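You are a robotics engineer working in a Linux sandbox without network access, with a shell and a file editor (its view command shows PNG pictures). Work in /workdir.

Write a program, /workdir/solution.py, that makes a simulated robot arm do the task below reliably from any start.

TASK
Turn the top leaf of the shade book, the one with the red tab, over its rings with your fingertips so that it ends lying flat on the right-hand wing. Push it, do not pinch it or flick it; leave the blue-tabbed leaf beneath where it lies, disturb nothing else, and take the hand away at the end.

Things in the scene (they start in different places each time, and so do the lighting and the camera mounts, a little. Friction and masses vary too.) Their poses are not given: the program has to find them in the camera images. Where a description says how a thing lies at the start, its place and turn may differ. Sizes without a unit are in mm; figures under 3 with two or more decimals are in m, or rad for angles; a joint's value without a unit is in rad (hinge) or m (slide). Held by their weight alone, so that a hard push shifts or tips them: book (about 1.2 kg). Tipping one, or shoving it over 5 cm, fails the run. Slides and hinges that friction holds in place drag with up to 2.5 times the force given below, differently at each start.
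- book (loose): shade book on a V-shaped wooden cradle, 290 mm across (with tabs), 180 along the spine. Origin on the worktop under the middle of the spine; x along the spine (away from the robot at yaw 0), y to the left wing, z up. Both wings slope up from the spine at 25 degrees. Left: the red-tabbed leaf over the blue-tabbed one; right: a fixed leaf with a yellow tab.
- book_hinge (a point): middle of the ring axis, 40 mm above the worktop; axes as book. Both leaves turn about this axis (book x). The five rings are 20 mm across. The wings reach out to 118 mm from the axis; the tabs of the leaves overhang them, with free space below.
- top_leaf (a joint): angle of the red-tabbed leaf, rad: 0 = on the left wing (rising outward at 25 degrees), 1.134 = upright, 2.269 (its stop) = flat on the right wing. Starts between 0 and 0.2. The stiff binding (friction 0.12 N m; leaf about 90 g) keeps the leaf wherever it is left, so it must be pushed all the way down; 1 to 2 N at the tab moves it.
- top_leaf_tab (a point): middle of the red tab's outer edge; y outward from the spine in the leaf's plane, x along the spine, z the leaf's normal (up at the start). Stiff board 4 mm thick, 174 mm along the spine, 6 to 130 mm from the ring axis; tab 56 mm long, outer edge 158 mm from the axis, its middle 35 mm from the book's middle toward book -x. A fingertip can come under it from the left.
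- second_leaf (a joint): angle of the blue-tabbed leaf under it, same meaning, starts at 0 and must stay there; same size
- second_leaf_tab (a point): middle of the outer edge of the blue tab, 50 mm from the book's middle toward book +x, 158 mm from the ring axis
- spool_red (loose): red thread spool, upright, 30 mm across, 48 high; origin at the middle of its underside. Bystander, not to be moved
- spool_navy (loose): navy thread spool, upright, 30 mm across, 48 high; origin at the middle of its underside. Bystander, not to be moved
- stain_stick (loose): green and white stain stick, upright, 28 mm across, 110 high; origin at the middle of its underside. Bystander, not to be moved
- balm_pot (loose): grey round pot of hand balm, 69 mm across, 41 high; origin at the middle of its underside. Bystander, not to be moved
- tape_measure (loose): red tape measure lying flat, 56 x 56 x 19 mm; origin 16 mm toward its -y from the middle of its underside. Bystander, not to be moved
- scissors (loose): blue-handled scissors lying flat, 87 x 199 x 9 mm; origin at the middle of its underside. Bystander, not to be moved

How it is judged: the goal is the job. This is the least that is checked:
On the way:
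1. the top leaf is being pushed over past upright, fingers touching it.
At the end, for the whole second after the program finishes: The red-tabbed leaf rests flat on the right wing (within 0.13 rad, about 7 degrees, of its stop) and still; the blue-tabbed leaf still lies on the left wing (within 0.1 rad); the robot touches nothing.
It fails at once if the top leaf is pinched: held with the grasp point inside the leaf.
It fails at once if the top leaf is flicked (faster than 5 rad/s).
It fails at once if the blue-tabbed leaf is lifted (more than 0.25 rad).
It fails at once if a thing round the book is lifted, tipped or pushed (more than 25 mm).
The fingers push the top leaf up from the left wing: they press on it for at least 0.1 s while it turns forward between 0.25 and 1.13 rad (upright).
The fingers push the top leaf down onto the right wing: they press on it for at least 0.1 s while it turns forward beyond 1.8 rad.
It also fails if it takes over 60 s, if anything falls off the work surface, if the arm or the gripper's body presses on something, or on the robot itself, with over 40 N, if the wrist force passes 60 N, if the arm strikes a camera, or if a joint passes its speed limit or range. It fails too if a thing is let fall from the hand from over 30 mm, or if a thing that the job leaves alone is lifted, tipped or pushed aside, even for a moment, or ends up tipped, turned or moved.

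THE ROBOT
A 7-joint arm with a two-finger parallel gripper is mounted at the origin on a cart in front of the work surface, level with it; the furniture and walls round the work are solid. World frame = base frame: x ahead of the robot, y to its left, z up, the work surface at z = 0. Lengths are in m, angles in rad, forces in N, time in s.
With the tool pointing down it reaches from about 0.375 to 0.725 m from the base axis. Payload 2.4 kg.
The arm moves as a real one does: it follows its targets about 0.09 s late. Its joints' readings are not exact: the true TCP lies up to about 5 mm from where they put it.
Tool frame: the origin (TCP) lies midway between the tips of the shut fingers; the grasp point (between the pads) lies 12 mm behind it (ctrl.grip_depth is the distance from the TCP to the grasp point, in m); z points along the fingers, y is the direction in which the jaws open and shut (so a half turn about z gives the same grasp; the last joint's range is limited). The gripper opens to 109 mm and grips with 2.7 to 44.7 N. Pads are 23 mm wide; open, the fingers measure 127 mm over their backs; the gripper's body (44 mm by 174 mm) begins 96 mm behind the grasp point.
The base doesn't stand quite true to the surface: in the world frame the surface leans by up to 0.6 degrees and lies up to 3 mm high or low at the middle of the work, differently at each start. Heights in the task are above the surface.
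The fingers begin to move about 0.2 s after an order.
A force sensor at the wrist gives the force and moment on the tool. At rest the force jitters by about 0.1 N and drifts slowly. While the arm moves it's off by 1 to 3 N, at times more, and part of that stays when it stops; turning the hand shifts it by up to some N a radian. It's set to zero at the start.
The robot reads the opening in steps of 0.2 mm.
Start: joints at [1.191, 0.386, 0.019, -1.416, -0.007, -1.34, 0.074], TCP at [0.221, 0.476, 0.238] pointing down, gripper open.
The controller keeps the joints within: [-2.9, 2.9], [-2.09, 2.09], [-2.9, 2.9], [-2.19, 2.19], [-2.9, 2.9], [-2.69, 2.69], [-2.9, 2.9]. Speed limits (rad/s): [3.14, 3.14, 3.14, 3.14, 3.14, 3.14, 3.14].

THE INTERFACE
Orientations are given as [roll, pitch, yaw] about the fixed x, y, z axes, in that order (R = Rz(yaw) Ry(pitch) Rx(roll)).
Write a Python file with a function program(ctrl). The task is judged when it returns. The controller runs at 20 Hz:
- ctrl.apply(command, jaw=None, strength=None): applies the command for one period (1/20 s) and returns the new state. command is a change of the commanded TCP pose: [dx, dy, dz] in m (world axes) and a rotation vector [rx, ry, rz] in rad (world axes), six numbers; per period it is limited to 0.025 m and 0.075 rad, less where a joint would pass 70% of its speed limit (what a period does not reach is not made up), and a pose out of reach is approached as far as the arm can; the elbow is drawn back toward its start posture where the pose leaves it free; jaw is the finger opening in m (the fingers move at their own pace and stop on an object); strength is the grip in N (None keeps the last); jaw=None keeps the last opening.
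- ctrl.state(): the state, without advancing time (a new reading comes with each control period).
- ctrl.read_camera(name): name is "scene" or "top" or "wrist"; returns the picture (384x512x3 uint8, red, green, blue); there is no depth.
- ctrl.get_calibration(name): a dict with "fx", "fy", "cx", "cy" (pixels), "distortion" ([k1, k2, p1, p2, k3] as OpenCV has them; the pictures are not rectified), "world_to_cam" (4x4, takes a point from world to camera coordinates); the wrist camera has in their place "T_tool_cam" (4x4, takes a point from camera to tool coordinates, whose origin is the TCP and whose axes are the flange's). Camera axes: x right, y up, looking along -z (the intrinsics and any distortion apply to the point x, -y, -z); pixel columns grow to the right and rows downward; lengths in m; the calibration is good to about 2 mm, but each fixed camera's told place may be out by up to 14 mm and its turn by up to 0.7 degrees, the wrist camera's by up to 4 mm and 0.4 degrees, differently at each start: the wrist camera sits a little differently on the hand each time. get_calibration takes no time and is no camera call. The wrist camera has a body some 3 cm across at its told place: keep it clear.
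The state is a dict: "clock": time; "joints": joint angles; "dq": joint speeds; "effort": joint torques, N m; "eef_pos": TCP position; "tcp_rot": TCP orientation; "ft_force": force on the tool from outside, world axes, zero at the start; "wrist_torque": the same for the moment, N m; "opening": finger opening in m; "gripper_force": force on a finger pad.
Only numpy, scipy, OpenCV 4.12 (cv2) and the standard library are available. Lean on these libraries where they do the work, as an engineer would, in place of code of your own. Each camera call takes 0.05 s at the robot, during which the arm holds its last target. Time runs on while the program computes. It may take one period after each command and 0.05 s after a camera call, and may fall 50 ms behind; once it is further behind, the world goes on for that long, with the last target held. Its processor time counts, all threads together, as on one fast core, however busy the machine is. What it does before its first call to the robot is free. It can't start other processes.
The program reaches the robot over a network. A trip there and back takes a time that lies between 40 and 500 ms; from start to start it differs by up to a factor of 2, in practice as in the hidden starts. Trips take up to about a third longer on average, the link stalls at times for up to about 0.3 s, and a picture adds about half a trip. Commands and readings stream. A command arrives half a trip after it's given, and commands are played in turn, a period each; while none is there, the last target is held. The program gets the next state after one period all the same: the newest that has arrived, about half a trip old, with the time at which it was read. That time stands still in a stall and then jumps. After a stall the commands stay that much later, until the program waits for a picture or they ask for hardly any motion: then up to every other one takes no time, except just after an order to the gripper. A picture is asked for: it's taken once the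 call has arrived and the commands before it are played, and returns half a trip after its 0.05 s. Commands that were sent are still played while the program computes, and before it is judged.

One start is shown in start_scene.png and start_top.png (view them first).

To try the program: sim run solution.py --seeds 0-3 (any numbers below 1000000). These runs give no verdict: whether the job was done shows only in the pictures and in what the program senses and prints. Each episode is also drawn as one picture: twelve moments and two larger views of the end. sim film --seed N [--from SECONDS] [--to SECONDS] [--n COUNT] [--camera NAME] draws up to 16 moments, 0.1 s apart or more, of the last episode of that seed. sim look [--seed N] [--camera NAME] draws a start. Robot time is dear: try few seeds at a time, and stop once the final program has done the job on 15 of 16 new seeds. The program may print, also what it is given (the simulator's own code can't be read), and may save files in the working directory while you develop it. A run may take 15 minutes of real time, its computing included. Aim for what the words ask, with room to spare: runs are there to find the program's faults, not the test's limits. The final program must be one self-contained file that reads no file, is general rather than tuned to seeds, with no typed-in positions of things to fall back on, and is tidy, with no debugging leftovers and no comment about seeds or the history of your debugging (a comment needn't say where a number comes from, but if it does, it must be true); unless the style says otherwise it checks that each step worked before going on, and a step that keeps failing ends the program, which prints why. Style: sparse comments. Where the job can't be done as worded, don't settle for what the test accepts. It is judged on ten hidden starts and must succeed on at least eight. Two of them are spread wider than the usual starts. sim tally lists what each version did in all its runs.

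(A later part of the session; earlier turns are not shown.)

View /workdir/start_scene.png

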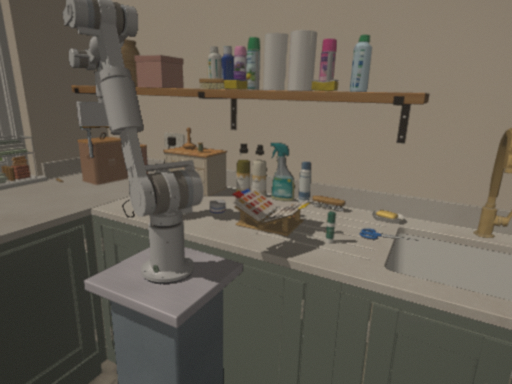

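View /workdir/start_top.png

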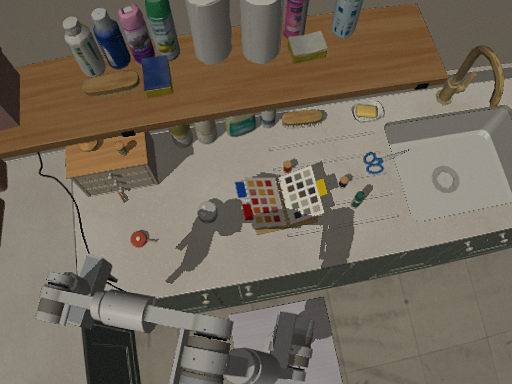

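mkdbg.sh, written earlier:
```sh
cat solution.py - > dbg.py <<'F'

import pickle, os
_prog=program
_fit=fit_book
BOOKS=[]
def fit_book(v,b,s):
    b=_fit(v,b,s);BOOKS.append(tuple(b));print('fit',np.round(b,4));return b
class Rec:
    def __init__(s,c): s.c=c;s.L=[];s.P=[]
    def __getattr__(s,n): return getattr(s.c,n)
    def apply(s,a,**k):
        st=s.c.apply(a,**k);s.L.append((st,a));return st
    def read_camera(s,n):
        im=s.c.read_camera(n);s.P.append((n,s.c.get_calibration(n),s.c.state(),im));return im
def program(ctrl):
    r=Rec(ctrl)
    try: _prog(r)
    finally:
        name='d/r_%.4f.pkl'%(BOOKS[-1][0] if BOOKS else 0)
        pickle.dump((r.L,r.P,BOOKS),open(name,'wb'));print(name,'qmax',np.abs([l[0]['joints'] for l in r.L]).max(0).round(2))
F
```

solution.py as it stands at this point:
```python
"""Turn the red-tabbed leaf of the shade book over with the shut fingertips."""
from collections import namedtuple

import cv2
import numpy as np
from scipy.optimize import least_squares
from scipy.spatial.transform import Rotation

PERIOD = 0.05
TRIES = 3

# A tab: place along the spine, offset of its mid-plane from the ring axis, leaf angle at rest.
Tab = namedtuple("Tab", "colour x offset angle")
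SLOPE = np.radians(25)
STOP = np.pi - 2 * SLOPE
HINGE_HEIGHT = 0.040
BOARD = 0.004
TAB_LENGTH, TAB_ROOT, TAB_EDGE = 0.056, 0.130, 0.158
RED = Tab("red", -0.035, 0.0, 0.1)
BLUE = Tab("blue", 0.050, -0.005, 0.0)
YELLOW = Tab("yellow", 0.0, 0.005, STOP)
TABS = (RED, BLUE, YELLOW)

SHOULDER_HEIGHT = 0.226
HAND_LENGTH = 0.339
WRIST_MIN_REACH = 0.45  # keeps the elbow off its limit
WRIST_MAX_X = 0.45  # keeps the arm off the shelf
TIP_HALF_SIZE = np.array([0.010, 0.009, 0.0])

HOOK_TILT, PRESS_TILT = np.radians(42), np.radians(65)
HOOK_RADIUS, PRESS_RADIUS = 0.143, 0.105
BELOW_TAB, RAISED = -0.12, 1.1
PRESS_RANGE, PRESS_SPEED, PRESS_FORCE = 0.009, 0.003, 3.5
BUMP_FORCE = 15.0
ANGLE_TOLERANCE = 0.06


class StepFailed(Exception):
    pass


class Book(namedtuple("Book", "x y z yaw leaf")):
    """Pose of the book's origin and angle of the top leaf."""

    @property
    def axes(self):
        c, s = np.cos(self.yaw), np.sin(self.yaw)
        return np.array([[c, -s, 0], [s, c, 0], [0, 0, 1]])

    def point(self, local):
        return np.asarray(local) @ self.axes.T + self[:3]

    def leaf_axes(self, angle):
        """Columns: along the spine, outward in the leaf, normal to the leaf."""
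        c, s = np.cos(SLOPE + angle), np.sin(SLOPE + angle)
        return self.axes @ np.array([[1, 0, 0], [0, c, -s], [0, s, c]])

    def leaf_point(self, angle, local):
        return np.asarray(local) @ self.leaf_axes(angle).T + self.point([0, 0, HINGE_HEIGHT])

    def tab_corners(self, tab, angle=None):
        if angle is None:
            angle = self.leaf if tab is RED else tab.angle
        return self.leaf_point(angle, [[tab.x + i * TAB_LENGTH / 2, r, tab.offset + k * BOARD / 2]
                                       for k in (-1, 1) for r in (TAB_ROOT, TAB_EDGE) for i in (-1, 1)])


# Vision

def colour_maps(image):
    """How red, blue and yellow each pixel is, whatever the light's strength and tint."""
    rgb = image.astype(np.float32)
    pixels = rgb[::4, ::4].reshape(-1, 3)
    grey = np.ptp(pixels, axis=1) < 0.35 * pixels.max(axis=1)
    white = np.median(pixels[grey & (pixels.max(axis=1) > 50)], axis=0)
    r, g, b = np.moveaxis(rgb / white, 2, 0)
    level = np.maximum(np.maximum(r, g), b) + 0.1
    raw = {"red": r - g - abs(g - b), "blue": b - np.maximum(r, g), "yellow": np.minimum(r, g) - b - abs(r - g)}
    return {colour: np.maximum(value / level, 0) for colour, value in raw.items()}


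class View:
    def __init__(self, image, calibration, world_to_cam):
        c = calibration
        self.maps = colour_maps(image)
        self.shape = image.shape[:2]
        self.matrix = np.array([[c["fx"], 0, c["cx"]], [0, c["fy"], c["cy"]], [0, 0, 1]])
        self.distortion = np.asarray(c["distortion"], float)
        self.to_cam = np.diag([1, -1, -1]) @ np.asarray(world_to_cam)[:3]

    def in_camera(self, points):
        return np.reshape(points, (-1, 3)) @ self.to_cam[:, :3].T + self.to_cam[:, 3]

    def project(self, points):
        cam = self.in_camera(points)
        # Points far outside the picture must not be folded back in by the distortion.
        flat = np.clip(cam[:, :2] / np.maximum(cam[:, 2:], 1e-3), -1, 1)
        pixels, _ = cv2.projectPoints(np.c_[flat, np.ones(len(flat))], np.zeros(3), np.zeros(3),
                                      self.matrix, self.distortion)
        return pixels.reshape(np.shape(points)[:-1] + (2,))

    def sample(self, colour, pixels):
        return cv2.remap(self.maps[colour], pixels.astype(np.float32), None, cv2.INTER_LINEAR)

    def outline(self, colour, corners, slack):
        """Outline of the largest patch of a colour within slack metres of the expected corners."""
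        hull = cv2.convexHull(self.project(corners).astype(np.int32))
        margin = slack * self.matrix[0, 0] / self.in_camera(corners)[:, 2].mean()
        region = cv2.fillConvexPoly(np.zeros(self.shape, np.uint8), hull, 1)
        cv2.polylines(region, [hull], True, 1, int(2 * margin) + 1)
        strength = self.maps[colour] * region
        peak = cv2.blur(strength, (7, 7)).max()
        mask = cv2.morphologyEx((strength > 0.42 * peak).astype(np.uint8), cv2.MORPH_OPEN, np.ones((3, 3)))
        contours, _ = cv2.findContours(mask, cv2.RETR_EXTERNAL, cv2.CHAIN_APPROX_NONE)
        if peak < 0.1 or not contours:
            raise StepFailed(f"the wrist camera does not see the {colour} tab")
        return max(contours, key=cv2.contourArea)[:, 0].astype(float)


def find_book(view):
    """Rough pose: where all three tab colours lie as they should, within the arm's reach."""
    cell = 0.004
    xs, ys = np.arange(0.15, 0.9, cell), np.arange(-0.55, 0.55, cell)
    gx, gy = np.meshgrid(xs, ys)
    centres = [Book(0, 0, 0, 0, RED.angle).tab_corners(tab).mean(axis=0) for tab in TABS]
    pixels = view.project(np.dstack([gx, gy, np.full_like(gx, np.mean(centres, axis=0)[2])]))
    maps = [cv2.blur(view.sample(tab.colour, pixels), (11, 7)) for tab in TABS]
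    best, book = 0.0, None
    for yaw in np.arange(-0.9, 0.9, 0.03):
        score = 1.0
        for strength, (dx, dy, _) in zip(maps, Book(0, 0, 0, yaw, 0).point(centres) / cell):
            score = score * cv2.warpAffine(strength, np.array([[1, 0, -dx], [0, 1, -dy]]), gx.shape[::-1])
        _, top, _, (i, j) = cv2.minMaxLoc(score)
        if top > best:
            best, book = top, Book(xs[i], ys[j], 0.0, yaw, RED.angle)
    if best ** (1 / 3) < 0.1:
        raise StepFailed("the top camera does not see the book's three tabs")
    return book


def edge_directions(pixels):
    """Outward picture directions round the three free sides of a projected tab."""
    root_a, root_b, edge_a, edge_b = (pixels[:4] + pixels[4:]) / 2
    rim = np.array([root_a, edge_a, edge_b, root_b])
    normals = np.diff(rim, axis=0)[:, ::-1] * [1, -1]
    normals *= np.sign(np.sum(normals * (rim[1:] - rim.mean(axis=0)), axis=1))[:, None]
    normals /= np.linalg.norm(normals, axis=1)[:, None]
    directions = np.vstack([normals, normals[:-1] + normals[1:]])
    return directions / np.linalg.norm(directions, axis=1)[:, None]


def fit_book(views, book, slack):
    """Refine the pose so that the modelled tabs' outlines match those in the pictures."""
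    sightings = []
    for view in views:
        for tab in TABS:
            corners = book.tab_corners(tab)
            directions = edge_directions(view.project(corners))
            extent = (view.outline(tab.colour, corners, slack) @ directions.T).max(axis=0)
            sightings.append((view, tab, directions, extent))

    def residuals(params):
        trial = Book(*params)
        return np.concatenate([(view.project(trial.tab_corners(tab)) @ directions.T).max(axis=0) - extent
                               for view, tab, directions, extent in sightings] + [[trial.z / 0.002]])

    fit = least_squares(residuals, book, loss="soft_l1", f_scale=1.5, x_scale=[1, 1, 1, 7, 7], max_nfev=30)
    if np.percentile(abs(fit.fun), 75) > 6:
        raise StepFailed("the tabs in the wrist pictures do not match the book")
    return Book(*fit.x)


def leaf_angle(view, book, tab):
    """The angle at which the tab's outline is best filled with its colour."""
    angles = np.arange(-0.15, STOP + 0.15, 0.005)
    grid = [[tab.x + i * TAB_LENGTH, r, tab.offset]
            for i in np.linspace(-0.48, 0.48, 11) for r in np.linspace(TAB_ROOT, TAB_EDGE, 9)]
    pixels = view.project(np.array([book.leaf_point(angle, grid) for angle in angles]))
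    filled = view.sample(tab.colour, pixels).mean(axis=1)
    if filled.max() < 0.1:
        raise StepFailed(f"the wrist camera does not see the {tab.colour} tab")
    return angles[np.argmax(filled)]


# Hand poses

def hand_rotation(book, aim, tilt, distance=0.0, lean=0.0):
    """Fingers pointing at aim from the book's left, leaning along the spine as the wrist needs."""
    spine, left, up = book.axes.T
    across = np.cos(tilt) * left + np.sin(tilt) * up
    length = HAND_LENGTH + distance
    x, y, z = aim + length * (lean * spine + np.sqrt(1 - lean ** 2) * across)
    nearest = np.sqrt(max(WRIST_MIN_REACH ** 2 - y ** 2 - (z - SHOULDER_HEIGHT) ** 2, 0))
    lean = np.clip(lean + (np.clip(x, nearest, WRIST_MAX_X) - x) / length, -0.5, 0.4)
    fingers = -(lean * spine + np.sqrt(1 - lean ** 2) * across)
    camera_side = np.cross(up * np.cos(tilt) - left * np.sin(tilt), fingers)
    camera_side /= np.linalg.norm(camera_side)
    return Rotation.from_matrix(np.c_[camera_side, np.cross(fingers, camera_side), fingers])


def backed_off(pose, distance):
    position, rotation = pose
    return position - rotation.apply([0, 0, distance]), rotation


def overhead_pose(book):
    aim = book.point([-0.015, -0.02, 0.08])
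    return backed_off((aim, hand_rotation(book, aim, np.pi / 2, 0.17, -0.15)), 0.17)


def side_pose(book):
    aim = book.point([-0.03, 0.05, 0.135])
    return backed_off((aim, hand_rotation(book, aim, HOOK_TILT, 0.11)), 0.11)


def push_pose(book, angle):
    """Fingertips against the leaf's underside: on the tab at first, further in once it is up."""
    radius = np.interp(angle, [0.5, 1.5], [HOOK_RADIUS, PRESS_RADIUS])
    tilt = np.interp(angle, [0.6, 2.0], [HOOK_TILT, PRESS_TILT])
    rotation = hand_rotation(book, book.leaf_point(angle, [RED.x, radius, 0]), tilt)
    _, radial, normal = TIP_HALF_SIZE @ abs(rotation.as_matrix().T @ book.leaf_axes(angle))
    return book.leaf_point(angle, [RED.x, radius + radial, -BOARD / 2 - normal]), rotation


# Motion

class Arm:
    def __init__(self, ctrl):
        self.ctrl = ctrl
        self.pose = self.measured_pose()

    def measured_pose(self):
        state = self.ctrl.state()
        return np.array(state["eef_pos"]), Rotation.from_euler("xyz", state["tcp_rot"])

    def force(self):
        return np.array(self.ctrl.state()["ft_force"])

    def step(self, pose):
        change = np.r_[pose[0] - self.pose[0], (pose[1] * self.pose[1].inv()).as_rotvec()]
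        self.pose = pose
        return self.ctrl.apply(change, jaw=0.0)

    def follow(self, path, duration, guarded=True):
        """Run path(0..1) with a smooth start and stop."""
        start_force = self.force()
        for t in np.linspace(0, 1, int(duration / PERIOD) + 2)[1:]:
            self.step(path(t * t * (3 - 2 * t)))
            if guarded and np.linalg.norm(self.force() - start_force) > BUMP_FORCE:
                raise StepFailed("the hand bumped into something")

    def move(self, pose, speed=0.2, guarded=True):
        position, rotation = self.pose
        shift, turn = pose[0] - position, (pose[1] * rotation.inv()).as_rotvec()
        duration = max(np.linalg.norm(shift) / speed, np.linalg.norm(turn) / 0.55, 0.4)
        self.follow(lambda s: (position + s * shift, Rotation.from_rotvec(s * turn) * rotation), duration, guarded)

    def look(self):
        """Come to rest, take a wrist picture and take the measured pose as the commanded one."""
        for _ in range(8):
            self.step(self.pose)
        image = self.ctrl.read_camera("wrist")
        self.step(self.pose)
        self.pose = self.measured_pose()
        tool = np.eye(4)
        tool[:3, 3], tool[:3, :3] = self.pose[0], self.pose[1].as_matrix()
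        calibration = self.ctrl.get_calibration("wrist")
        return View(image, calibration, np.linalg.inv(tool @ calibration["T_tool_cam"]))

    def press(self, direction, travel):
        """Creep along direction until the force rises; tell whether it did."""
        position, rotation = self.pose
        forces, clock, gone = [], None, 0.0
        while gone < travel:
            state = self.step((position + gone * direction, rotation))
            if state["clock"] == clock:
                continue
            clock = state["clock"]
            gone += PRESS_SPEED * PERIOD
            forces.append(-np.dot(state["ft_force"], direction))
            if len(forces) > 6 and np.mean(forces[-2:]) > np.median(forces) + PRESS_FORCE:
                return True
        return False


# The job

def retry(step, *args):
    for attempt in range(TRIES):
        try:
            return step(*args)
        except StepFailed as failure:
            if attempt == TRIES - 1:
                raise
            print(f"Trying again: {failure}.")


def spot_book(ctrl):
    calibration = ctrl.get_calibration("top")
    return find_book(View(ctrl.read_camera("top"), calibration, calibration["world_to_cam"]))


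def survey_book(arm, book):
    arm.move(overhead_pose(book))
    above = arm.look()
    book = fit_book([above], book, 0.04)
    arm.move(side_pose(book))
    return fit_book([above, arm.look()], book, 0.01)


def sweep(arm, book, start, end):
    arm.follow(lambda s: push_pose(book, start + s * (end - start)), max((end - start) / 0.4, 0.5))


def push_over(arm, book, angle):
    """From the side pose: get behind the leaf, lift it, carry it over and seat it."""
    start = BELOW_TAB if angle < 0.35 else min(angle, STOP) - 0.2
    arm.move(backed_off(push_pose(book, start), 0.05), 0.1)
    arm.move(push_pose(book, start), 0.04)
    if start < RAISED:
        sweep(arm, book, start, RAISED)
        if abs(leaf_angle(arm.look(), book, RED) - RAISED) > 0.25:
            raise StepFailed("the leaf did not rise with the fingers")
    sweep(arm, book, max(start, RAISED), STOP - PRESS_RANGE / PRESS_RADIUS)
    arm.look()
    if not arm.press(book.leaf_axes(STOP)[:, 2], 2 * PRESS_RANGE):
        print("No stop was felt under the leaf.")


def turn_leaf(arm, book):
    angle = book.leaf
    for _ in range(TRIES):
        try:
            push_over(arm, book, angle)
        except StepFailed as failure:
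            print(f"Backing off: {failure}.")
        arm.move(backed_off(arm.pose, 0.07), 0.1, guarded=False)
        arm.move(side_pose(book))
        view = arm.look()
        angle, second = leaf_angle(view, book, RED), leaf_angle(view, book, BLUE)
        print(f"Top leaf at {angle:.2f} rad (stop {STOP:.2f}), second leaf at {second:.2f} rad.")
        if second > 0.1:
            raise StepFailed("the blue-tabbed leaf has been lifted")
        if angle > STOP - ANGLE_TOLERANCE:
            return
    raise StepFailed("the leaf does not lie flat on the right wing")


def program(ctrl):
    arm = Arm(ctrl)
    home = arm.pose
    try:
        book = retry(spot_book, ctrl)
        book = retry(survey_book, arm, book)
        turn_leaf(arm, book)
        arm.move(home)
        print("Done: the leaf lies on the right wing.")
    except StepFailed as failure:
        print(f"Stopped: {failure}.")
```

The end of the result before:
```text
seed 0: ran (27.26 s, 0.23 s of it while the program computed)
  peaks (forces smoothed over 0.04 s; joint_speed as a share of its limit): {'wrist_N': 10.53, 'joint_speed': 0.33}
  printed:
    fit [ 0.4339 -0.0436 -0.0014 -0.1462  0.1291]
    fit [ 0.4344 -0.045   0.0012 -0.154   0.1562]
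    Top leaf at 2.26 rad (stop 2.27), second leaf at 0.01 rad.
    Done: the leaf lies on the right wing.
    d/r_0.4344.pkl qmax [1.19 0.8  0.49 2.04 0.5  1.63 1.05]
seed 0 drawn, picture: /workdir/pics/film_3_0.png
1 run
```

```bash
cd /workdir; cat > show.py <<'E'
import sys,pickle,numpy as np,cv2,solution as S,off
np.set_printoptions(precision=3,suppress=True,linewidth=200)
rows=[]
for f in sys.argv[2:]:
    L,P,B=pickle.load(open(f,'rb'));b=S.Book(*B[-1]);o=[]
    for p in P[1:6]:
        v=off.mk(p);a=S.leaf_angle(v,b,S.RED) if len(o)>1 else b.leaf
        im=off.draw(p[3],v,b._replace(leaf=a),1 if len(sys.argv)>3 else 1.3);cv2.putText(im,'%.2f'%a,(5,20),0,.7,(255,255,255));o.append(im)
    while len(o)<5:o.append(o[0]*0)
    rows.append(np.hstack(o) if len(sys.argv)>3 else np.vstack([np.hstack(o[:3]),np.hstack(o[3:]+[o[0]*0])]))
    if sys.argv[1]=='v':
      for s,a in L[::3]:
        q=(s['eef_pos']-b.point([0,0,.04]))@b.axes
        if np.hypot(q[1],q[2])<.2: print('%.2f x%.1f r%.1f th%.3f'%(s['clock'],q[0]*1e3,np.hypot(q[1],q[2])*1e3,np.arctan2(q[2],q[1])-S.SLOPE),s['ft_force']@b.axes,'Fn %.2f'%-(s['ft_force']@b.leaf_axes(S.STOP)[:,2]))
cv2.imwrite('m.png',np.vstack(rows))
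E
python3 show.py v d/r_0.4344.pkl
```

View /workdir/m.png

View /workdir/pics/film_3_0.png

```text
4.62 x-30.0 r195.9 th1.016 [ 4.333 -3.573  0.038] Fn -1.48
4.78 x-30.0 r193.7 th0.894 [ 2.762 -3.845 -0.227] Fn -1.83
4.92 x-31.1 r194.5 th0.778 [ 3.776 -2.533  0.816] Fn -0.33
5.08 x-32.4 r198.1 th0.658 [ 3.321 -3.073 -1.788] Fn -2.92
6.67 x-34.7 r199.8 th0.330 [ 3.618 -3.44   0.11 ] Fn -1.35
6.83 x-35.2 r194.9 th0.223 [ 4.281 -3.497 -0.329] Fn -1.78
6.96 x-35.9 r192.7 th0.122 [ 2.791 -3.62  -0.01 ] Fn -1.54
7.12 x-36.6 r192.5 th0.012 [ 2.701 -2.608  0.416] Fn -0.73
7.25 x-36.6 r192.7 th-0.043 [ 3.075 -2.672 -1.499] Fn -2.49
7.42 x-36.5 r192.8 th-0.069 [ 2.978 -3.197 -0.524] Fn -1.83
7.54 x-36.0 r192.8 th-0.076 [ 3.482 -2.393 -0.487] Fn -1.45
7.72 x-36.7 r186.6 th-0.089 [ 2.706 -2.495 -1.029] Fn -1.99
7.86 x-36.4 r179.9 th-0.101 [ 3.844 -2.793  0.33 ] Fn -0.88
8.02 x-36.0 r171.3 th-0.119 [ 3.024 -3.566 -0.676] Fn -2.12
8.17 x-35.6 r163.6 th-0.138 [ 2.585 -3.19  -0.277] Fn -1.60
8.30 x-35.4 r157.2 th-0.157 [ 3.641 -3.331 -0.315] Fn -1.69
8.46 x-35.2 r151.2 th-0.176 [ 2.901 -3.097 -0.263] Fn -1.55
8.61 x-35.1 r147.9 th-0.187 [ 3.33  -3.529 -1.011] Fn -2.41
8.78 x-35.1 r147.1 th-0.189 [ 3.638 -3.018 -0.572] Fn -1.79
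8.91 x-35.3 r146.5 th-0.184 [ 3.142 -3.263 -0.773] Fn -2.08
9.07 x-35.3 r146.3 th-0.148 [ 3.052 -3.61  -0.388] Fn -1.88
9.20 x-35.2 r146.2 th-0.109 [ 3.515 -3.644 -0.863] Fn -2.32
9.38 x-35.1 r145.8 th-0.045 [ 3.293 -3.024 -0.53 ] Fn -1.76
9.53 x-35.1 r145.3 th0.020 [ 3.247 -2.819 -1.014] Fn -2.11
9.67 x-35.1 r144.9 th0.076 [ 4.046 -3.464 -2.546] Fn -3.77
9.80 x-35.1 r144.2 th0.143 [ 3.619 -2.619 -2.554] Fn -3.42
9.97 x-35.2 r143.7 th0.243 [ 2.327 -2.905 -3.527] Fn -4.42
10.12 x-35.3 r144.3 th0.330 [ 3.659 -2.274 -4.224] Fn -4.79
10.28 x-35.3 r144.8 th0.420 [ 2.435 -3.318 -3.246] Fn -4.34
10.41 x-35.1 r143.8 th0.501 [2.037 0.178 0.458] Fn 0.49
10.57 x-35.0 r140.8 th0.592 [ 3.322 -0.832  0.571] Fn 0.17
10.72 x-35.0 r137.9 th0.677 [ 3.434 -0.918  2.007] Fn 1.43
10.86 x-35.0 r135.3 th0.752 [ 2.805 -1.191  0.615] Fn 0.05
11.03 x-35.1 r132.7 th0.832 [ 3.682 -1.34   1.384] Fn 0.69
11.18 x-35.1 r130.6 th0.895 [ 2.227 -0.593  0.704] Fn 0.39
11.32 x-35.1 r128.9 th0.945 [ 2.784 -1.446  1.289] Fn 0.56
11.47 x-35.1 r127.5 th0.988 [ 3.392 -1.019  0.105] Fn -0.34
11.61 x-35.1 r126.7 th1.014 [ 2.932 -1.178  1.698] Fn 1.04
11.76 x-35.1 r126.3 th1.030 [ 3.391 -1.268  1.731] Fn 1.03
11.92 x-35.1 r126.2 th1.035 [ 3.669 -1.409  1.068] Fn 0.37
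12.38 x-35.3 r125.9 th1.032 [ 3.295 -2.839 -0.747] Fn -1.88
12.55 x-35.2 r126.0 th1.029 [ 3.335 -2.676 -0.385] Fn -1.48
12.67 x-35.0 r126.2 th1.030 [ 3.146 -2.969 -0.644] Fn -1.84
12.85 x-34.7 r125.4 th1.050 [ 2.459 -0.764  1.933] Fn 1.43
12.97 x-34.5 r124.1 th1.078 [ 3.537 -1.118  2.239] Fn 1.56
13.14 x-34.4 r122.2 th1.145 [ 3.412 -1.771  1.845] Fn 0.92
13.29 x-34.5 r120.1 th1.213 [ 3.638 -1.381  1.074] Fn 0.39
13.45 x-34.7 r117.4 th1.294 [ 2.964 -0.523  3.11 ] Fn 2.60
13.60 x-34.8 r114.7 th1.377 [ 3.237 -1.464  1.379] Fn 0.63
13.72 x-34.9 r113.0 th1.450 [ 2.555 -1.577  2.074] Fn 1.21
13.88 x-34.9 r112.7 th1.545 [ 2.531 -2.33   1.172] Fn 0.08
14.04 x-34.9 r112.5 th1.641 [ 3.118 -0.581  0.39 ] Fn 0.11
14.18 x-34.9 r112.3 th1.726 [ 2.914 -0.127 -0.207] Fn -0.24
14.34 x-34.9 r112.7 th1.820 [ 3.328 -0.338 -0.346] Fn -0.46
14.49 x-35.0 r113.2 th1.904 [ 3.174 -0.078 -0.034] Fn -0.06
14.63 x-34.9 r114.3 th1.970 [ 3.153 -1.092 -0.201] Fn -0.64
14.79 x-34.9 r114.1 th2.037 [ 3.102 -0.978  0.545] Fn 0.08
14.95 x-34.9 r114.0 th2.095 [ 2.558 -1.06  -0.08 ] Fn -0.52
15.09 x-34.9 r114.0 th2.131 [ 2.296 -0.647  0.339] Fn 0.03
15.24 x-34.9 r114.0 th2.151 [ 3.002 -0.782  0.121] Fn -0.22
15.40 x-34.9 r114.1 th2.154 [ 2.867 -1.144  0.361] Fn -0.16
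15.78 x-34.9 r114.0 th2.154 [ 2.943 -1.362  0.35 ] Fn -0.26
15.93 x-34.9 r114.0 th2.155 [ 3.156 -1.583  0.618] Fn -0.11
16.08 x-34.9 r114.0 th2.155 [ 3.368 -1.872  0.679] Fn -0.18
16.23 x-34.9 r113.9 th2.159 [ 3.376 -2.195  0.859] Fn -0.15
16.38 x-34.9 r113.9 th2.163 [ 3.126 -2.676  1.273] Fn 0.02
16.53 x-34.9 r113.9 th2.167 [ 3.261 -2.662  1.453] Fn 0.19
16.66 x-34.9 r113.8 th2.170 [ 3.294 -2.856  1.534] Fn 0.18
16.82 x-34.9 r113.8 th2.174 [ 3.47  -3.088  1.565] Fn 0.11
16.98 x-34.9 r113.8 th2.179 [ 3.653 -3.189  1.577] Fn 0.08
17.12 x-34.9 r113.8 th2.183 [ 3.501 -3.2    1.955] Fn 0.42
17.28 x-34.9 r113.8 th2.188 [ 3.539 -3.2    1.593] Fn 0.09
17.43 x-34.9 r113.8 th2.192 [ 3.516 -3.39   1.345] Fn -0.21
17.57 x-34.9 r113.8 th2.196 [ 3.434 -3.436  1.203] Fn -0.36
17.72 x-34.9 r113.8 th2.200 [ 3.182 -3.281  1.274] Fn -0.23
17.88 x-34.9 r113.8 th2.204 [ 3.592 -3.345  1.256] Fn -0.28
18.02 x-35.0 r113.6 th2.207 [ 3.442 -3.485  1.561] Fn -0.06
18.15 x-35.0 r113.5 th2.210 [ 3.451 -3.688  1.664] Fn -0.05
18.32 x-35.0 r113.2 th2.214 [ 3.425 -3.542  1.787] Fn 0.12
18.48 x-35.0 r112.9 th2.217 [ 3.275 -3.638  1.536] Fn -0.15
18.63 x-35.0 r112.8 th2.219 [ 3.005 -3.435  1.501] Fn -0.09
18.78 x-34.9 r112.6 th2.222 [ 2.833 -3.383  1.807] Fn 0.21
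18.93 x-34.9 r112.4 th2.226 [ 2.972 -3.691  1.684] Fn -0.03
19.07 x-34.9 r112.3 th2.229 [ 2.734 -3.818  1.445] Fn -0.30
19.22 x-34.9 r112.3 th2.234 [ 2.538 -3.136  1.662] Fn 0.18
19.37 x-34.9 r112.4 th2.238 [ 2.437 -2.928  0.979] Fn -0.35
19.52 x-34.9 r112.4 th2.242 [ 2.543 -2.969  1.234] Fn -0.14
19.68 x-34.8 r112.4 th2.246 [ 2.318 -2.481  1.192] Fn 0.03
19.82 x-34.8 r112.4 th2.249 [ 2.229 -2.797  1.523] Fn 0.20
19.98 x-34.8 r112.3 th2.253 [ 2.229 -2.766  1.477] Fn 0.17
20.12 x-34.8 r112.4 th2.255 [ 2.007 -1.325  3.691] Fn 2.79
20.27 x-34.8 r112.4 th2.256 [1.632 0.904 6.652] Fn 6.41
20.42 x-34.8 r112.4 th2.257 [0.978 1.997 9.155] Fn 9.14
20.58 x-36.2 r113.5 th2.240 [ 3.466 -2.871 -1.137] Fn -2.24
20.73 x-36.3 r117.3 th2.108 [ 2.244 -3.071 -2.055] Fn -3.16
20.88 x-35.4 r122.4 th1.930 [ 3.753 -3.257 -0.863] Fn -2.16
21.03 x-34.4 r128.5 th1.783 [ 2.856 -2.604 -0.415] Fn -1.48
21.18 x-34.2 r132.4 th1.725 [ 3.414 -3.043 -0.102] Fn -1.38
21.33 x-34.5 r131.3 th1.638 [ 4.234 -2.666 -0.613] Fn -1.68
21.47 x-34.0 r128.1 th1.444 [ 3.623 -4.579 -0.164] Fn -2.08
21.62 x-33.6 r132.2 th1.149 [ 3.169 -2.298 -0.686] Fn -1.59
21.78 x-33.1 r151.5 th0.837 [ 3.569 -0.876 -0.393] Fn -0.73
21.92 x-33.6 r174.5 th0.647 [ 2.991 -1.081  1.266] Fn 0.69
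22.07 x-33.6 r199.3 th0.523 [ 3.547 -3.359  0.583] Fn -0.89
```

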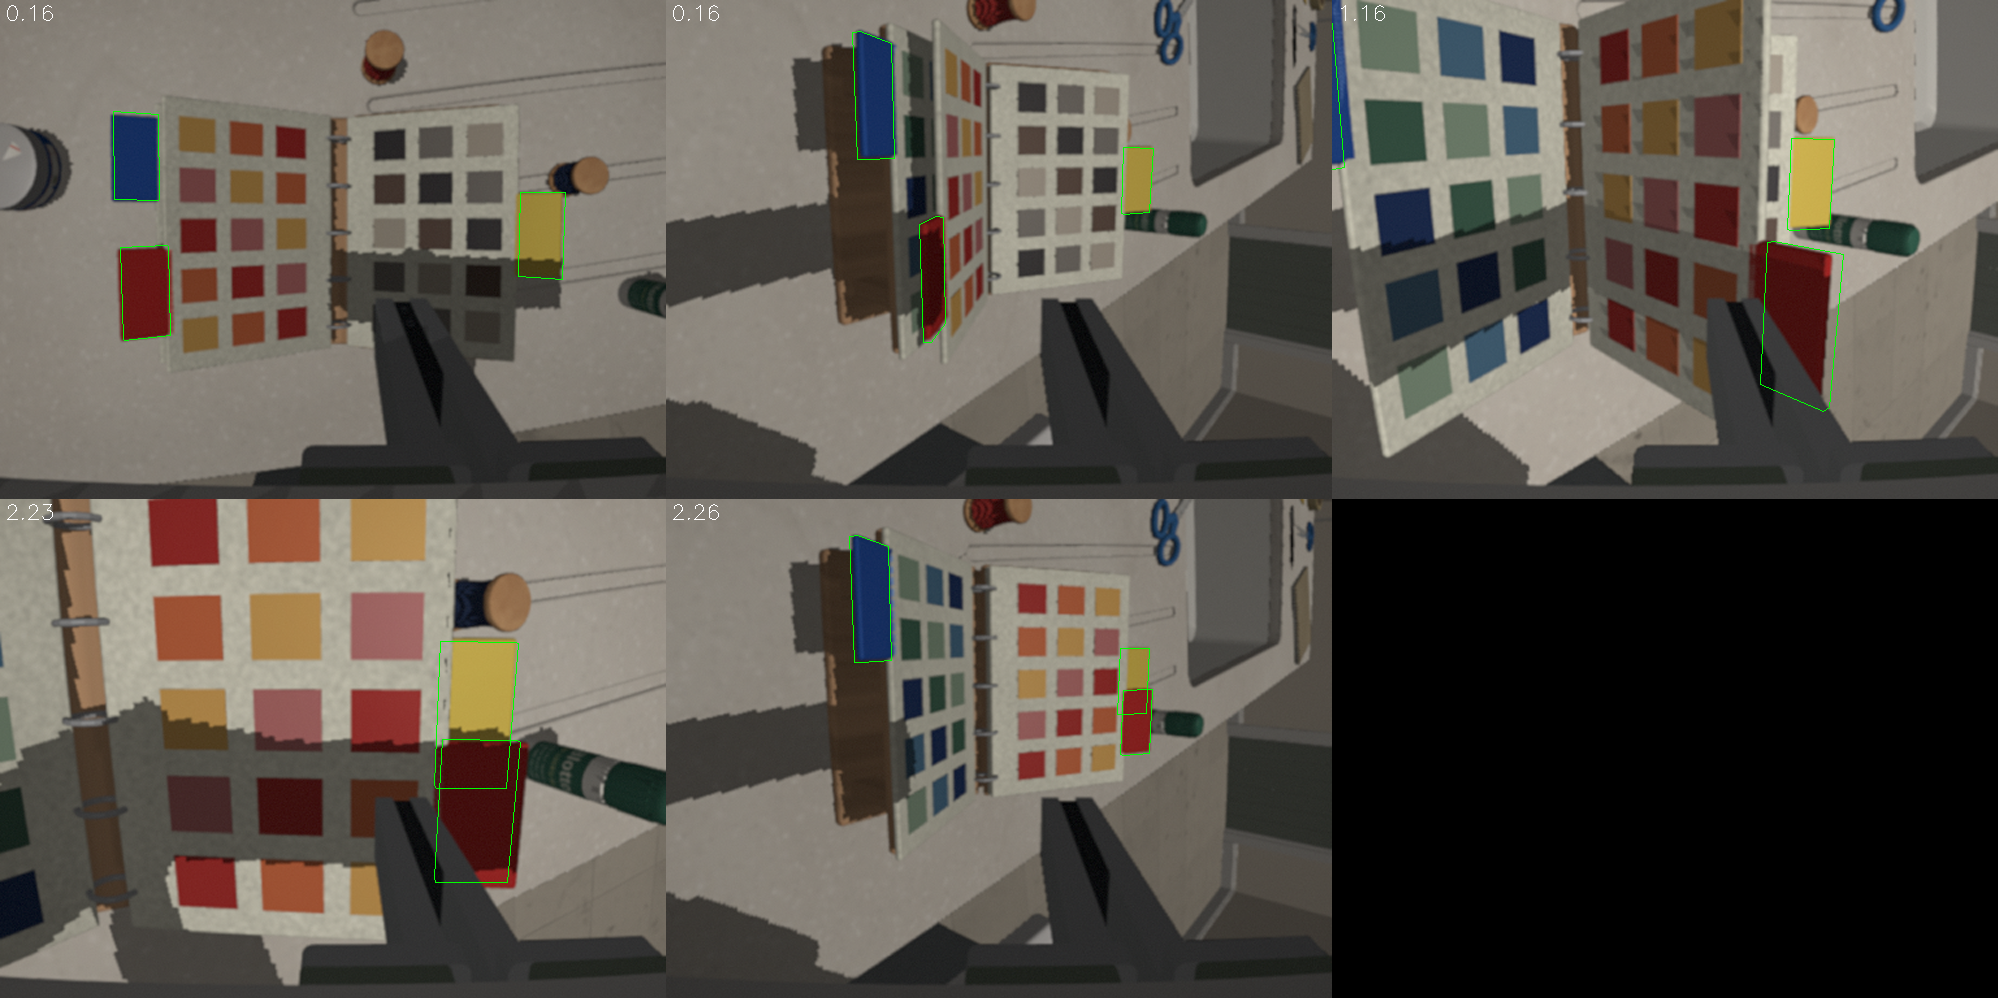

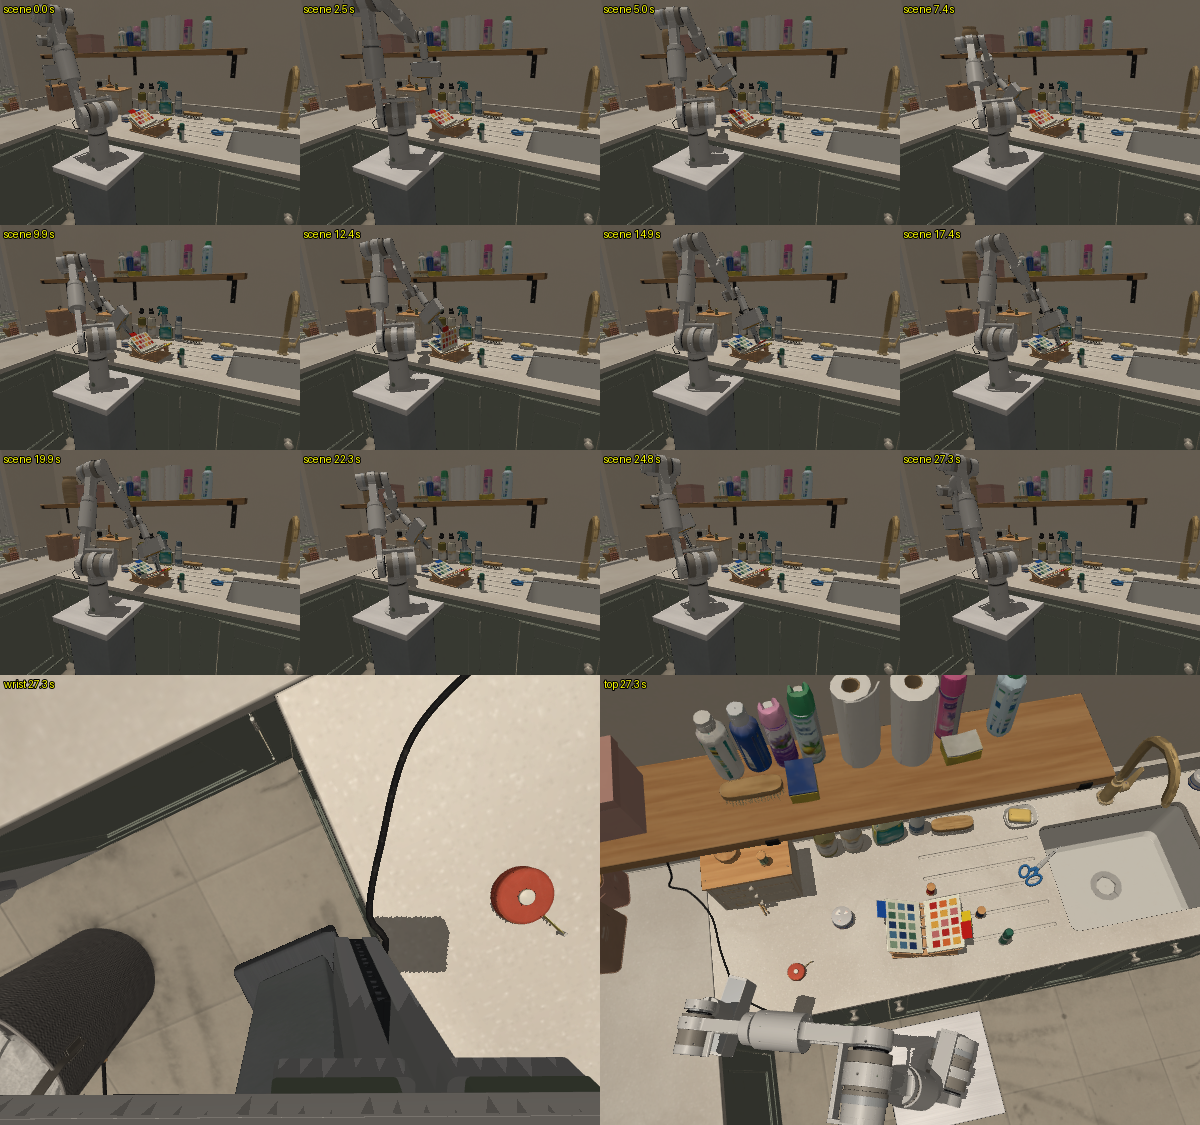

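```bash
cd /workdir; python3 - <<'E'
s=open('solution.py').read()
def r(a,b):
    global s
    assert a in s,a
    s=s.replace(a,b)
r("0.009, 0.003, 3.5","0.007, 0.0015, 3.5")
r("TRIES = 3\n","TRIES = 3\nLAST_TRY_TIME = 36.0\n")
r("        self.ctrl = ctrl\n","        self.ctrl = ctrl\n        self.jaw = 0.0\n")
r("change, jaw=0.0)","change, jaw=self.jaw, strength=10.0)")
r("""    if start < RAISED:
        sweep(arm, book, start, RAISED)
""","""    if start < RAISED - 0.4:
        sweep(arm, book, start, RAISED)
        start = RAISED
""")
r("max(start, RAISED), STOP","start, STOP")
r("""    arm.look()
    if not arm.press(book.leaf_axes(STOP)[:, 2], 2 * PRESS_RANGE):
        print("No stop was felt under the leaf.")
""","""    arm.hold()
    if not arm.press(book.leaf_axes(STOP)[:, 2], 2.2 * PRESS_RANGE):
        raise StepFailed("no stop was felt under the leaf")
""")
r("""    def look(self):
""","""    def hold(self):
        for _ in range(8):
            self.step(self.pose)

    def look(self):
""")
r("""        for _ in range(8):
            self.step(self.pose)
        image""","""        self.hold()
        image""")
r("""            return
    raise""","""            return
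        if arm.ctrl.state()["clock"] > LAST_TRY_TIME:
            break
    raise""")
r("""    home = arm.pose
""","""    home, home_opening = arm.pose, ctrl.state()["opening"]
""")
r("""        arm.move(home)
""","""        arm.jaw = home_opening
        arm.move(home)
        arm.hold()
""")
open('solution.py','w').write(s)
E
sh mkdbg.sh; sim run dbg.py --seeds 110,115,118,119 | tee run.txt; python3 show.py n $(grep -o 'd/r_[0-9.]*pkl' run.txt)
```

View /workdir/m.png

```text
seed 110: ran (30.16 s, 0.15 s of it while the program computed)
  peaks (forces smoothed over 0.04 s; joint_speed as a share of its limit): {'wrist_N': 7.06, 'joint_speed': 0.32}
  printed:
    fit [ 0.4315  0.0267 -0.0031  0.0145  0.1192]
    fit [ 0.432   0.0273 -0.0031  0.0158  0.1483]
    Top leaf at 2.22 rad (stop 2.27), second leaf at 0.03 rad.
    Done: the leaf lies on the right wing.
    d/r_0.4320.pkl qmax [1.19 0.81 0.46 2.04 0.49 1.64 1.06]
seed 115: ran (27.56 s, 0.19 s of it while the program computed)
  peaks (forces smoothed over 0.04 s; joint_speed as a share of its limit): {'wrist_N': 7.37, 'joint_speed': 0.38}
  printed:
    fit [ 0.4495  0.0169 -0.0086  0.1287 -0.0371]
    fit [ 0.4504  0.0142 -0.0045  0.1281  0.0252]
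    Top leaf at 2.25 rad (stop 2.27), second leaf at 0.01 rad.
    Done: the leaf lies on the right wing.
    d/r_0.4504.pkl qmax [1.19 0.77 0.45 2.03 0.56 1.54 1.03]
seed 118: ran (31.98 s, 0.21 s of it while the program computed)
  peaks (forces smoothed over 0.04 s; joint_speed as a share of its limit): {'wrist_N': 7.37, 'joint_speed': 0.3}
  printed:
    fit [ 0.5198  0.119  -0.006  -0.082  -0.0127]
    fit [ 0.5205  0.1177 -0.0034 -0.0893  0.0481]
    Backing off: the leaf did not rise with the fingers.
    Top leaf at 1.97 rad (stop 2.27), second leaf at 0.02 rad.
    Top leaf at 2.26 rad (stop 2.27), second leaf at 0.02 rad.
    Done: the leaf lies on the right wing.
    d/r_0.5205.pkl qmax [1.19 1.02 0.35 1.86 0.53 1.76 1.01]
seed 119: ran (34.53 s, 0.18 s of it while the program computed)
  peaks (forces smoothed over 0.04 s; joint_speed as a share of its limit): {'wrist_N': 6.92, 'joint_speed': 0.3}
  printed:
    fit [ 0.5657  0.019  -0.0051 -0.1121  0.178 ]
    fit [ 0.5664  0.0186 -0.002  -0.1168  0.206 ]
    Backing off: the leaf did not rise with the fingers.
    Top leaf at 2.06 rad (stop 2.27), second leaf at 0.01 rad.
    Top leaf at 2.23 rad (stop 2.27), second leaf at 0.01 rad.
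    Done: the leaf lies on the right wing.
    d/r_0.5664.pkl qmax [1.19 0.93 0.36 1.93 0.68 1.46 1.07]
seed 110 drawn, picture: /workdir/pics/film_7_110.png
seed 115 drawn, picture: /workdir/pics/film_7_115.png
seed 118 drawn, picture: /workdir/pics/film_7_118.png
seed 119 drawn, picture: /workdir/pics/film_7_119.png
4 run
```

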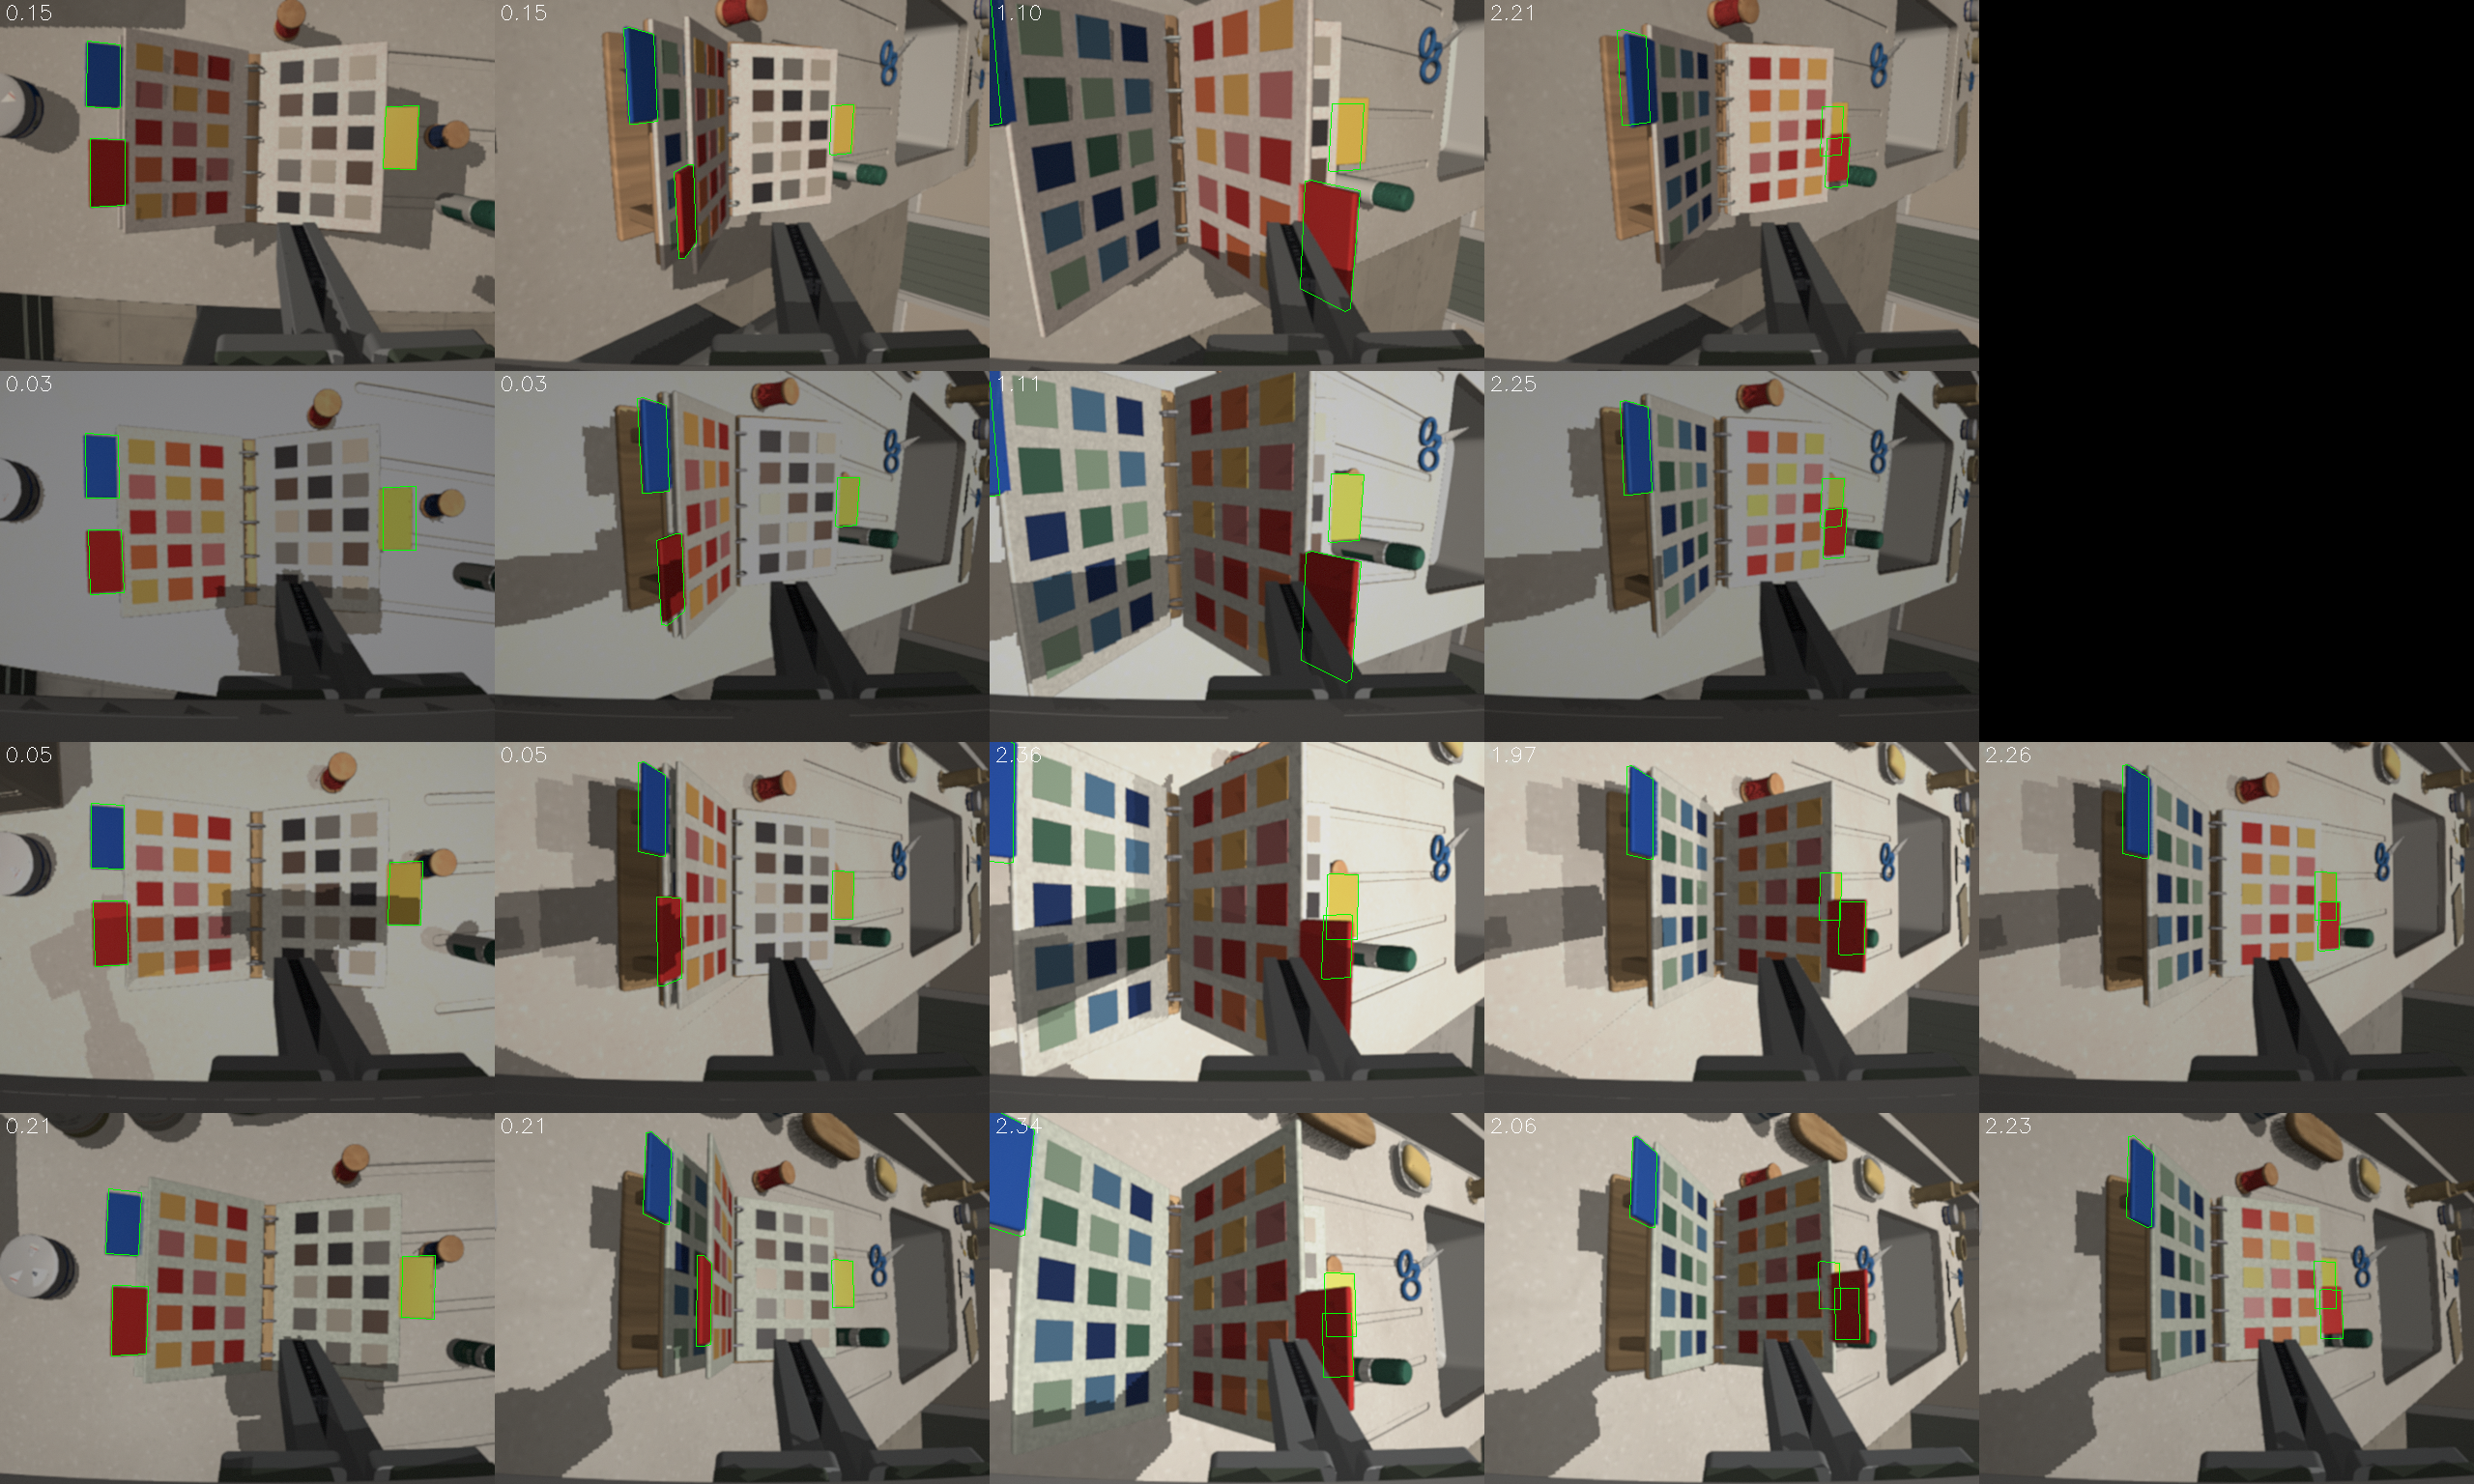

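```bash
cd /workdir; python3 - <<'E'
s=open('solution.py').read()
def r(a,b):
    global s
    assert a in s,a
    s=s.replace(a,b)
i=s.index("def leaf_angle");j=s.index("# Hand poses")
s=s[:i]+'''def leaf_angle(view, book, tab, low=-0.15, high=STOP + 0.15):
    """The angle at which the tab's colour best fills its outline and ends there; None if unseen."""
    angles = np.arange(low, high, 0.005)
    xs, radii = tab.x + np.linspace(-0.48, 0.48, 11) * TAB_LENGTH, np.linspace(TAB_ROOT, TAB_EDGE - 0.001, 9)
    inside = [[x, r, tab.offset] for x in xs for r in radii]
    beside = [[tab.x + side * 0.62 * TAB_LENGTH, r, tab.offset] for side in (-1, 1) for r in radii]

    def strength(points):
        pixels = view.project(np.array([book.leaf_point(angle, points) for angle in angles]))
        return view.sample(tab.colour, pixels).mean(axis=1)

    contrast = strength(inside) - strength(beside)
    return angles[np.argmax(contrast)] if contrast.max() > 0.08 else None


def leaf_angles(view, book):
    top, second = leaf_angle(view, book, RED), leaf_angle(view, book, BLUE, high=0.6)
    if top is None or second is None:
        raise StepFailed("the wrist camera has lost sight of a tab")
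    # Near the stop, the fixed yellow tab shows how far the arm's play has shifted the picture.
    fixed = leaf_angle(view, book, YELLOW, STOP - 0.1, STOP + 0.1) if top > STOP - 0.2 else None
    return top + (STOP - fixed if fixed else 0), second


'''+s[j:]
r("""        if abs(leaf_angle(arm.look(), book, RED) - RAISED) > 0.25:""","""        if leaf_angle(arm.look(), book, RED, RAISED - 0.15, RAISED + 0.15) is None:""")
r("""        view = arm.look()
        angle, second = leaf_angle(view, book, RED), leaf_angle(view, book, BLUE)
""","""        angle, second = retry(lambda: leaf_angles(arm.look(), book))
""")
open('solution.py','w').write(s)
E
cat > chk.py <<'E'
import sys,pickle,glob,numpy as np,cv2,solution as S,off
np.set_printoptions(precision=3,suppress=True,linewidth=200)
for f in sys.argv[1:]:
    L,P,B=pickle.load(open(f,'rb'));b=S.Book(*B[-1]);W=[p for p in P if p[0]=='wrist'];V=[off.mk(p) for p in W]
    print(f,np.array(b),'mid',S.leaf_angle(V[2],b,S.RED,.95,1.25),'false-mid',S.leaf_angle(V[1],b,S.RED,.95,1.25),[np.round(S.leaf_angles(v,b),3) for v in [V[1]]+V[3:]])
    # stop position
    n=b.leaf_axes(S.STOP)[:,2];p0=S.push_pose(b,S.STOP)[0]
    d=np.array([(s['eef_pos']-p0)@n for s,a in L]);near=np.array([np.linalg.norm(s['eef_pos']-p0)<.02 for s,a in L])
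    print('   deepest mm %.1f'%(d[near].max()*1e3),end=' ')
    # image shift model vs. real, for book and for background
    a,c=W[1][3],W[-1][3];va,vc=V[1],V[-1]
    g=lambda i:cv2.cvtColor(i,cv2.COLOR_RGB2GRAY).astype('f4')
    for nm,pt in (('blue',b.tab_corners(S.BLUE)[[2,3]].mean(0)),('sink',np.array([.62,-.5,0]))):
        ua,uc=va.project(pt[None])[0],vc.project(pt[None])[0]
        sz=(40,110) if nm=='blue' else (90,120)
        sh,_=cv2.phaseCorrelate(cv2.getRectSubPix(g(a),sz,tuple(ua)),cv2.getRectSubPix(g(c),sz,tuple(uc)),cv2.createHanningWindow(sz,cv2.CV_32F));print(nm,np.round(sh,1),end=' ')
    print()
E
python3 chk.py d/r_*.pkl
```

```text
d/r_0.4320.pkl [ 0.432  0.027 -0.003  0.016  0.148] mid 1.11 false-mid None [array([ 0.15 , -0.015]), array([2.265, 0.02 ])]
   deepest mm 1.5 blue [7.3 2.1] sink [-0.   0.4] 
Traceback (most recent call last):
  File "/workdir/chk.py", line 5, in <module>
    print(f,np.array(b),'mid',S.leaf_angle(V[2],b,S.RED,.95,1.25),'false-mid',S.leaf_angle(V[1],b,S.RED,.95,1.25),[np.round(S.leaf_angles(v,b),3) for v in [V[1]]+V[3:]])
                                                                                                                            ~~~~~~~~~~~~~^^^^^
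  File "/workdir/solution.py", line 192, in leaf_angles
    raise StepFailed("the wrist camera has lost sight of a tab")
solution.StepFailed: the wrist camera has lost sight of a tab
```

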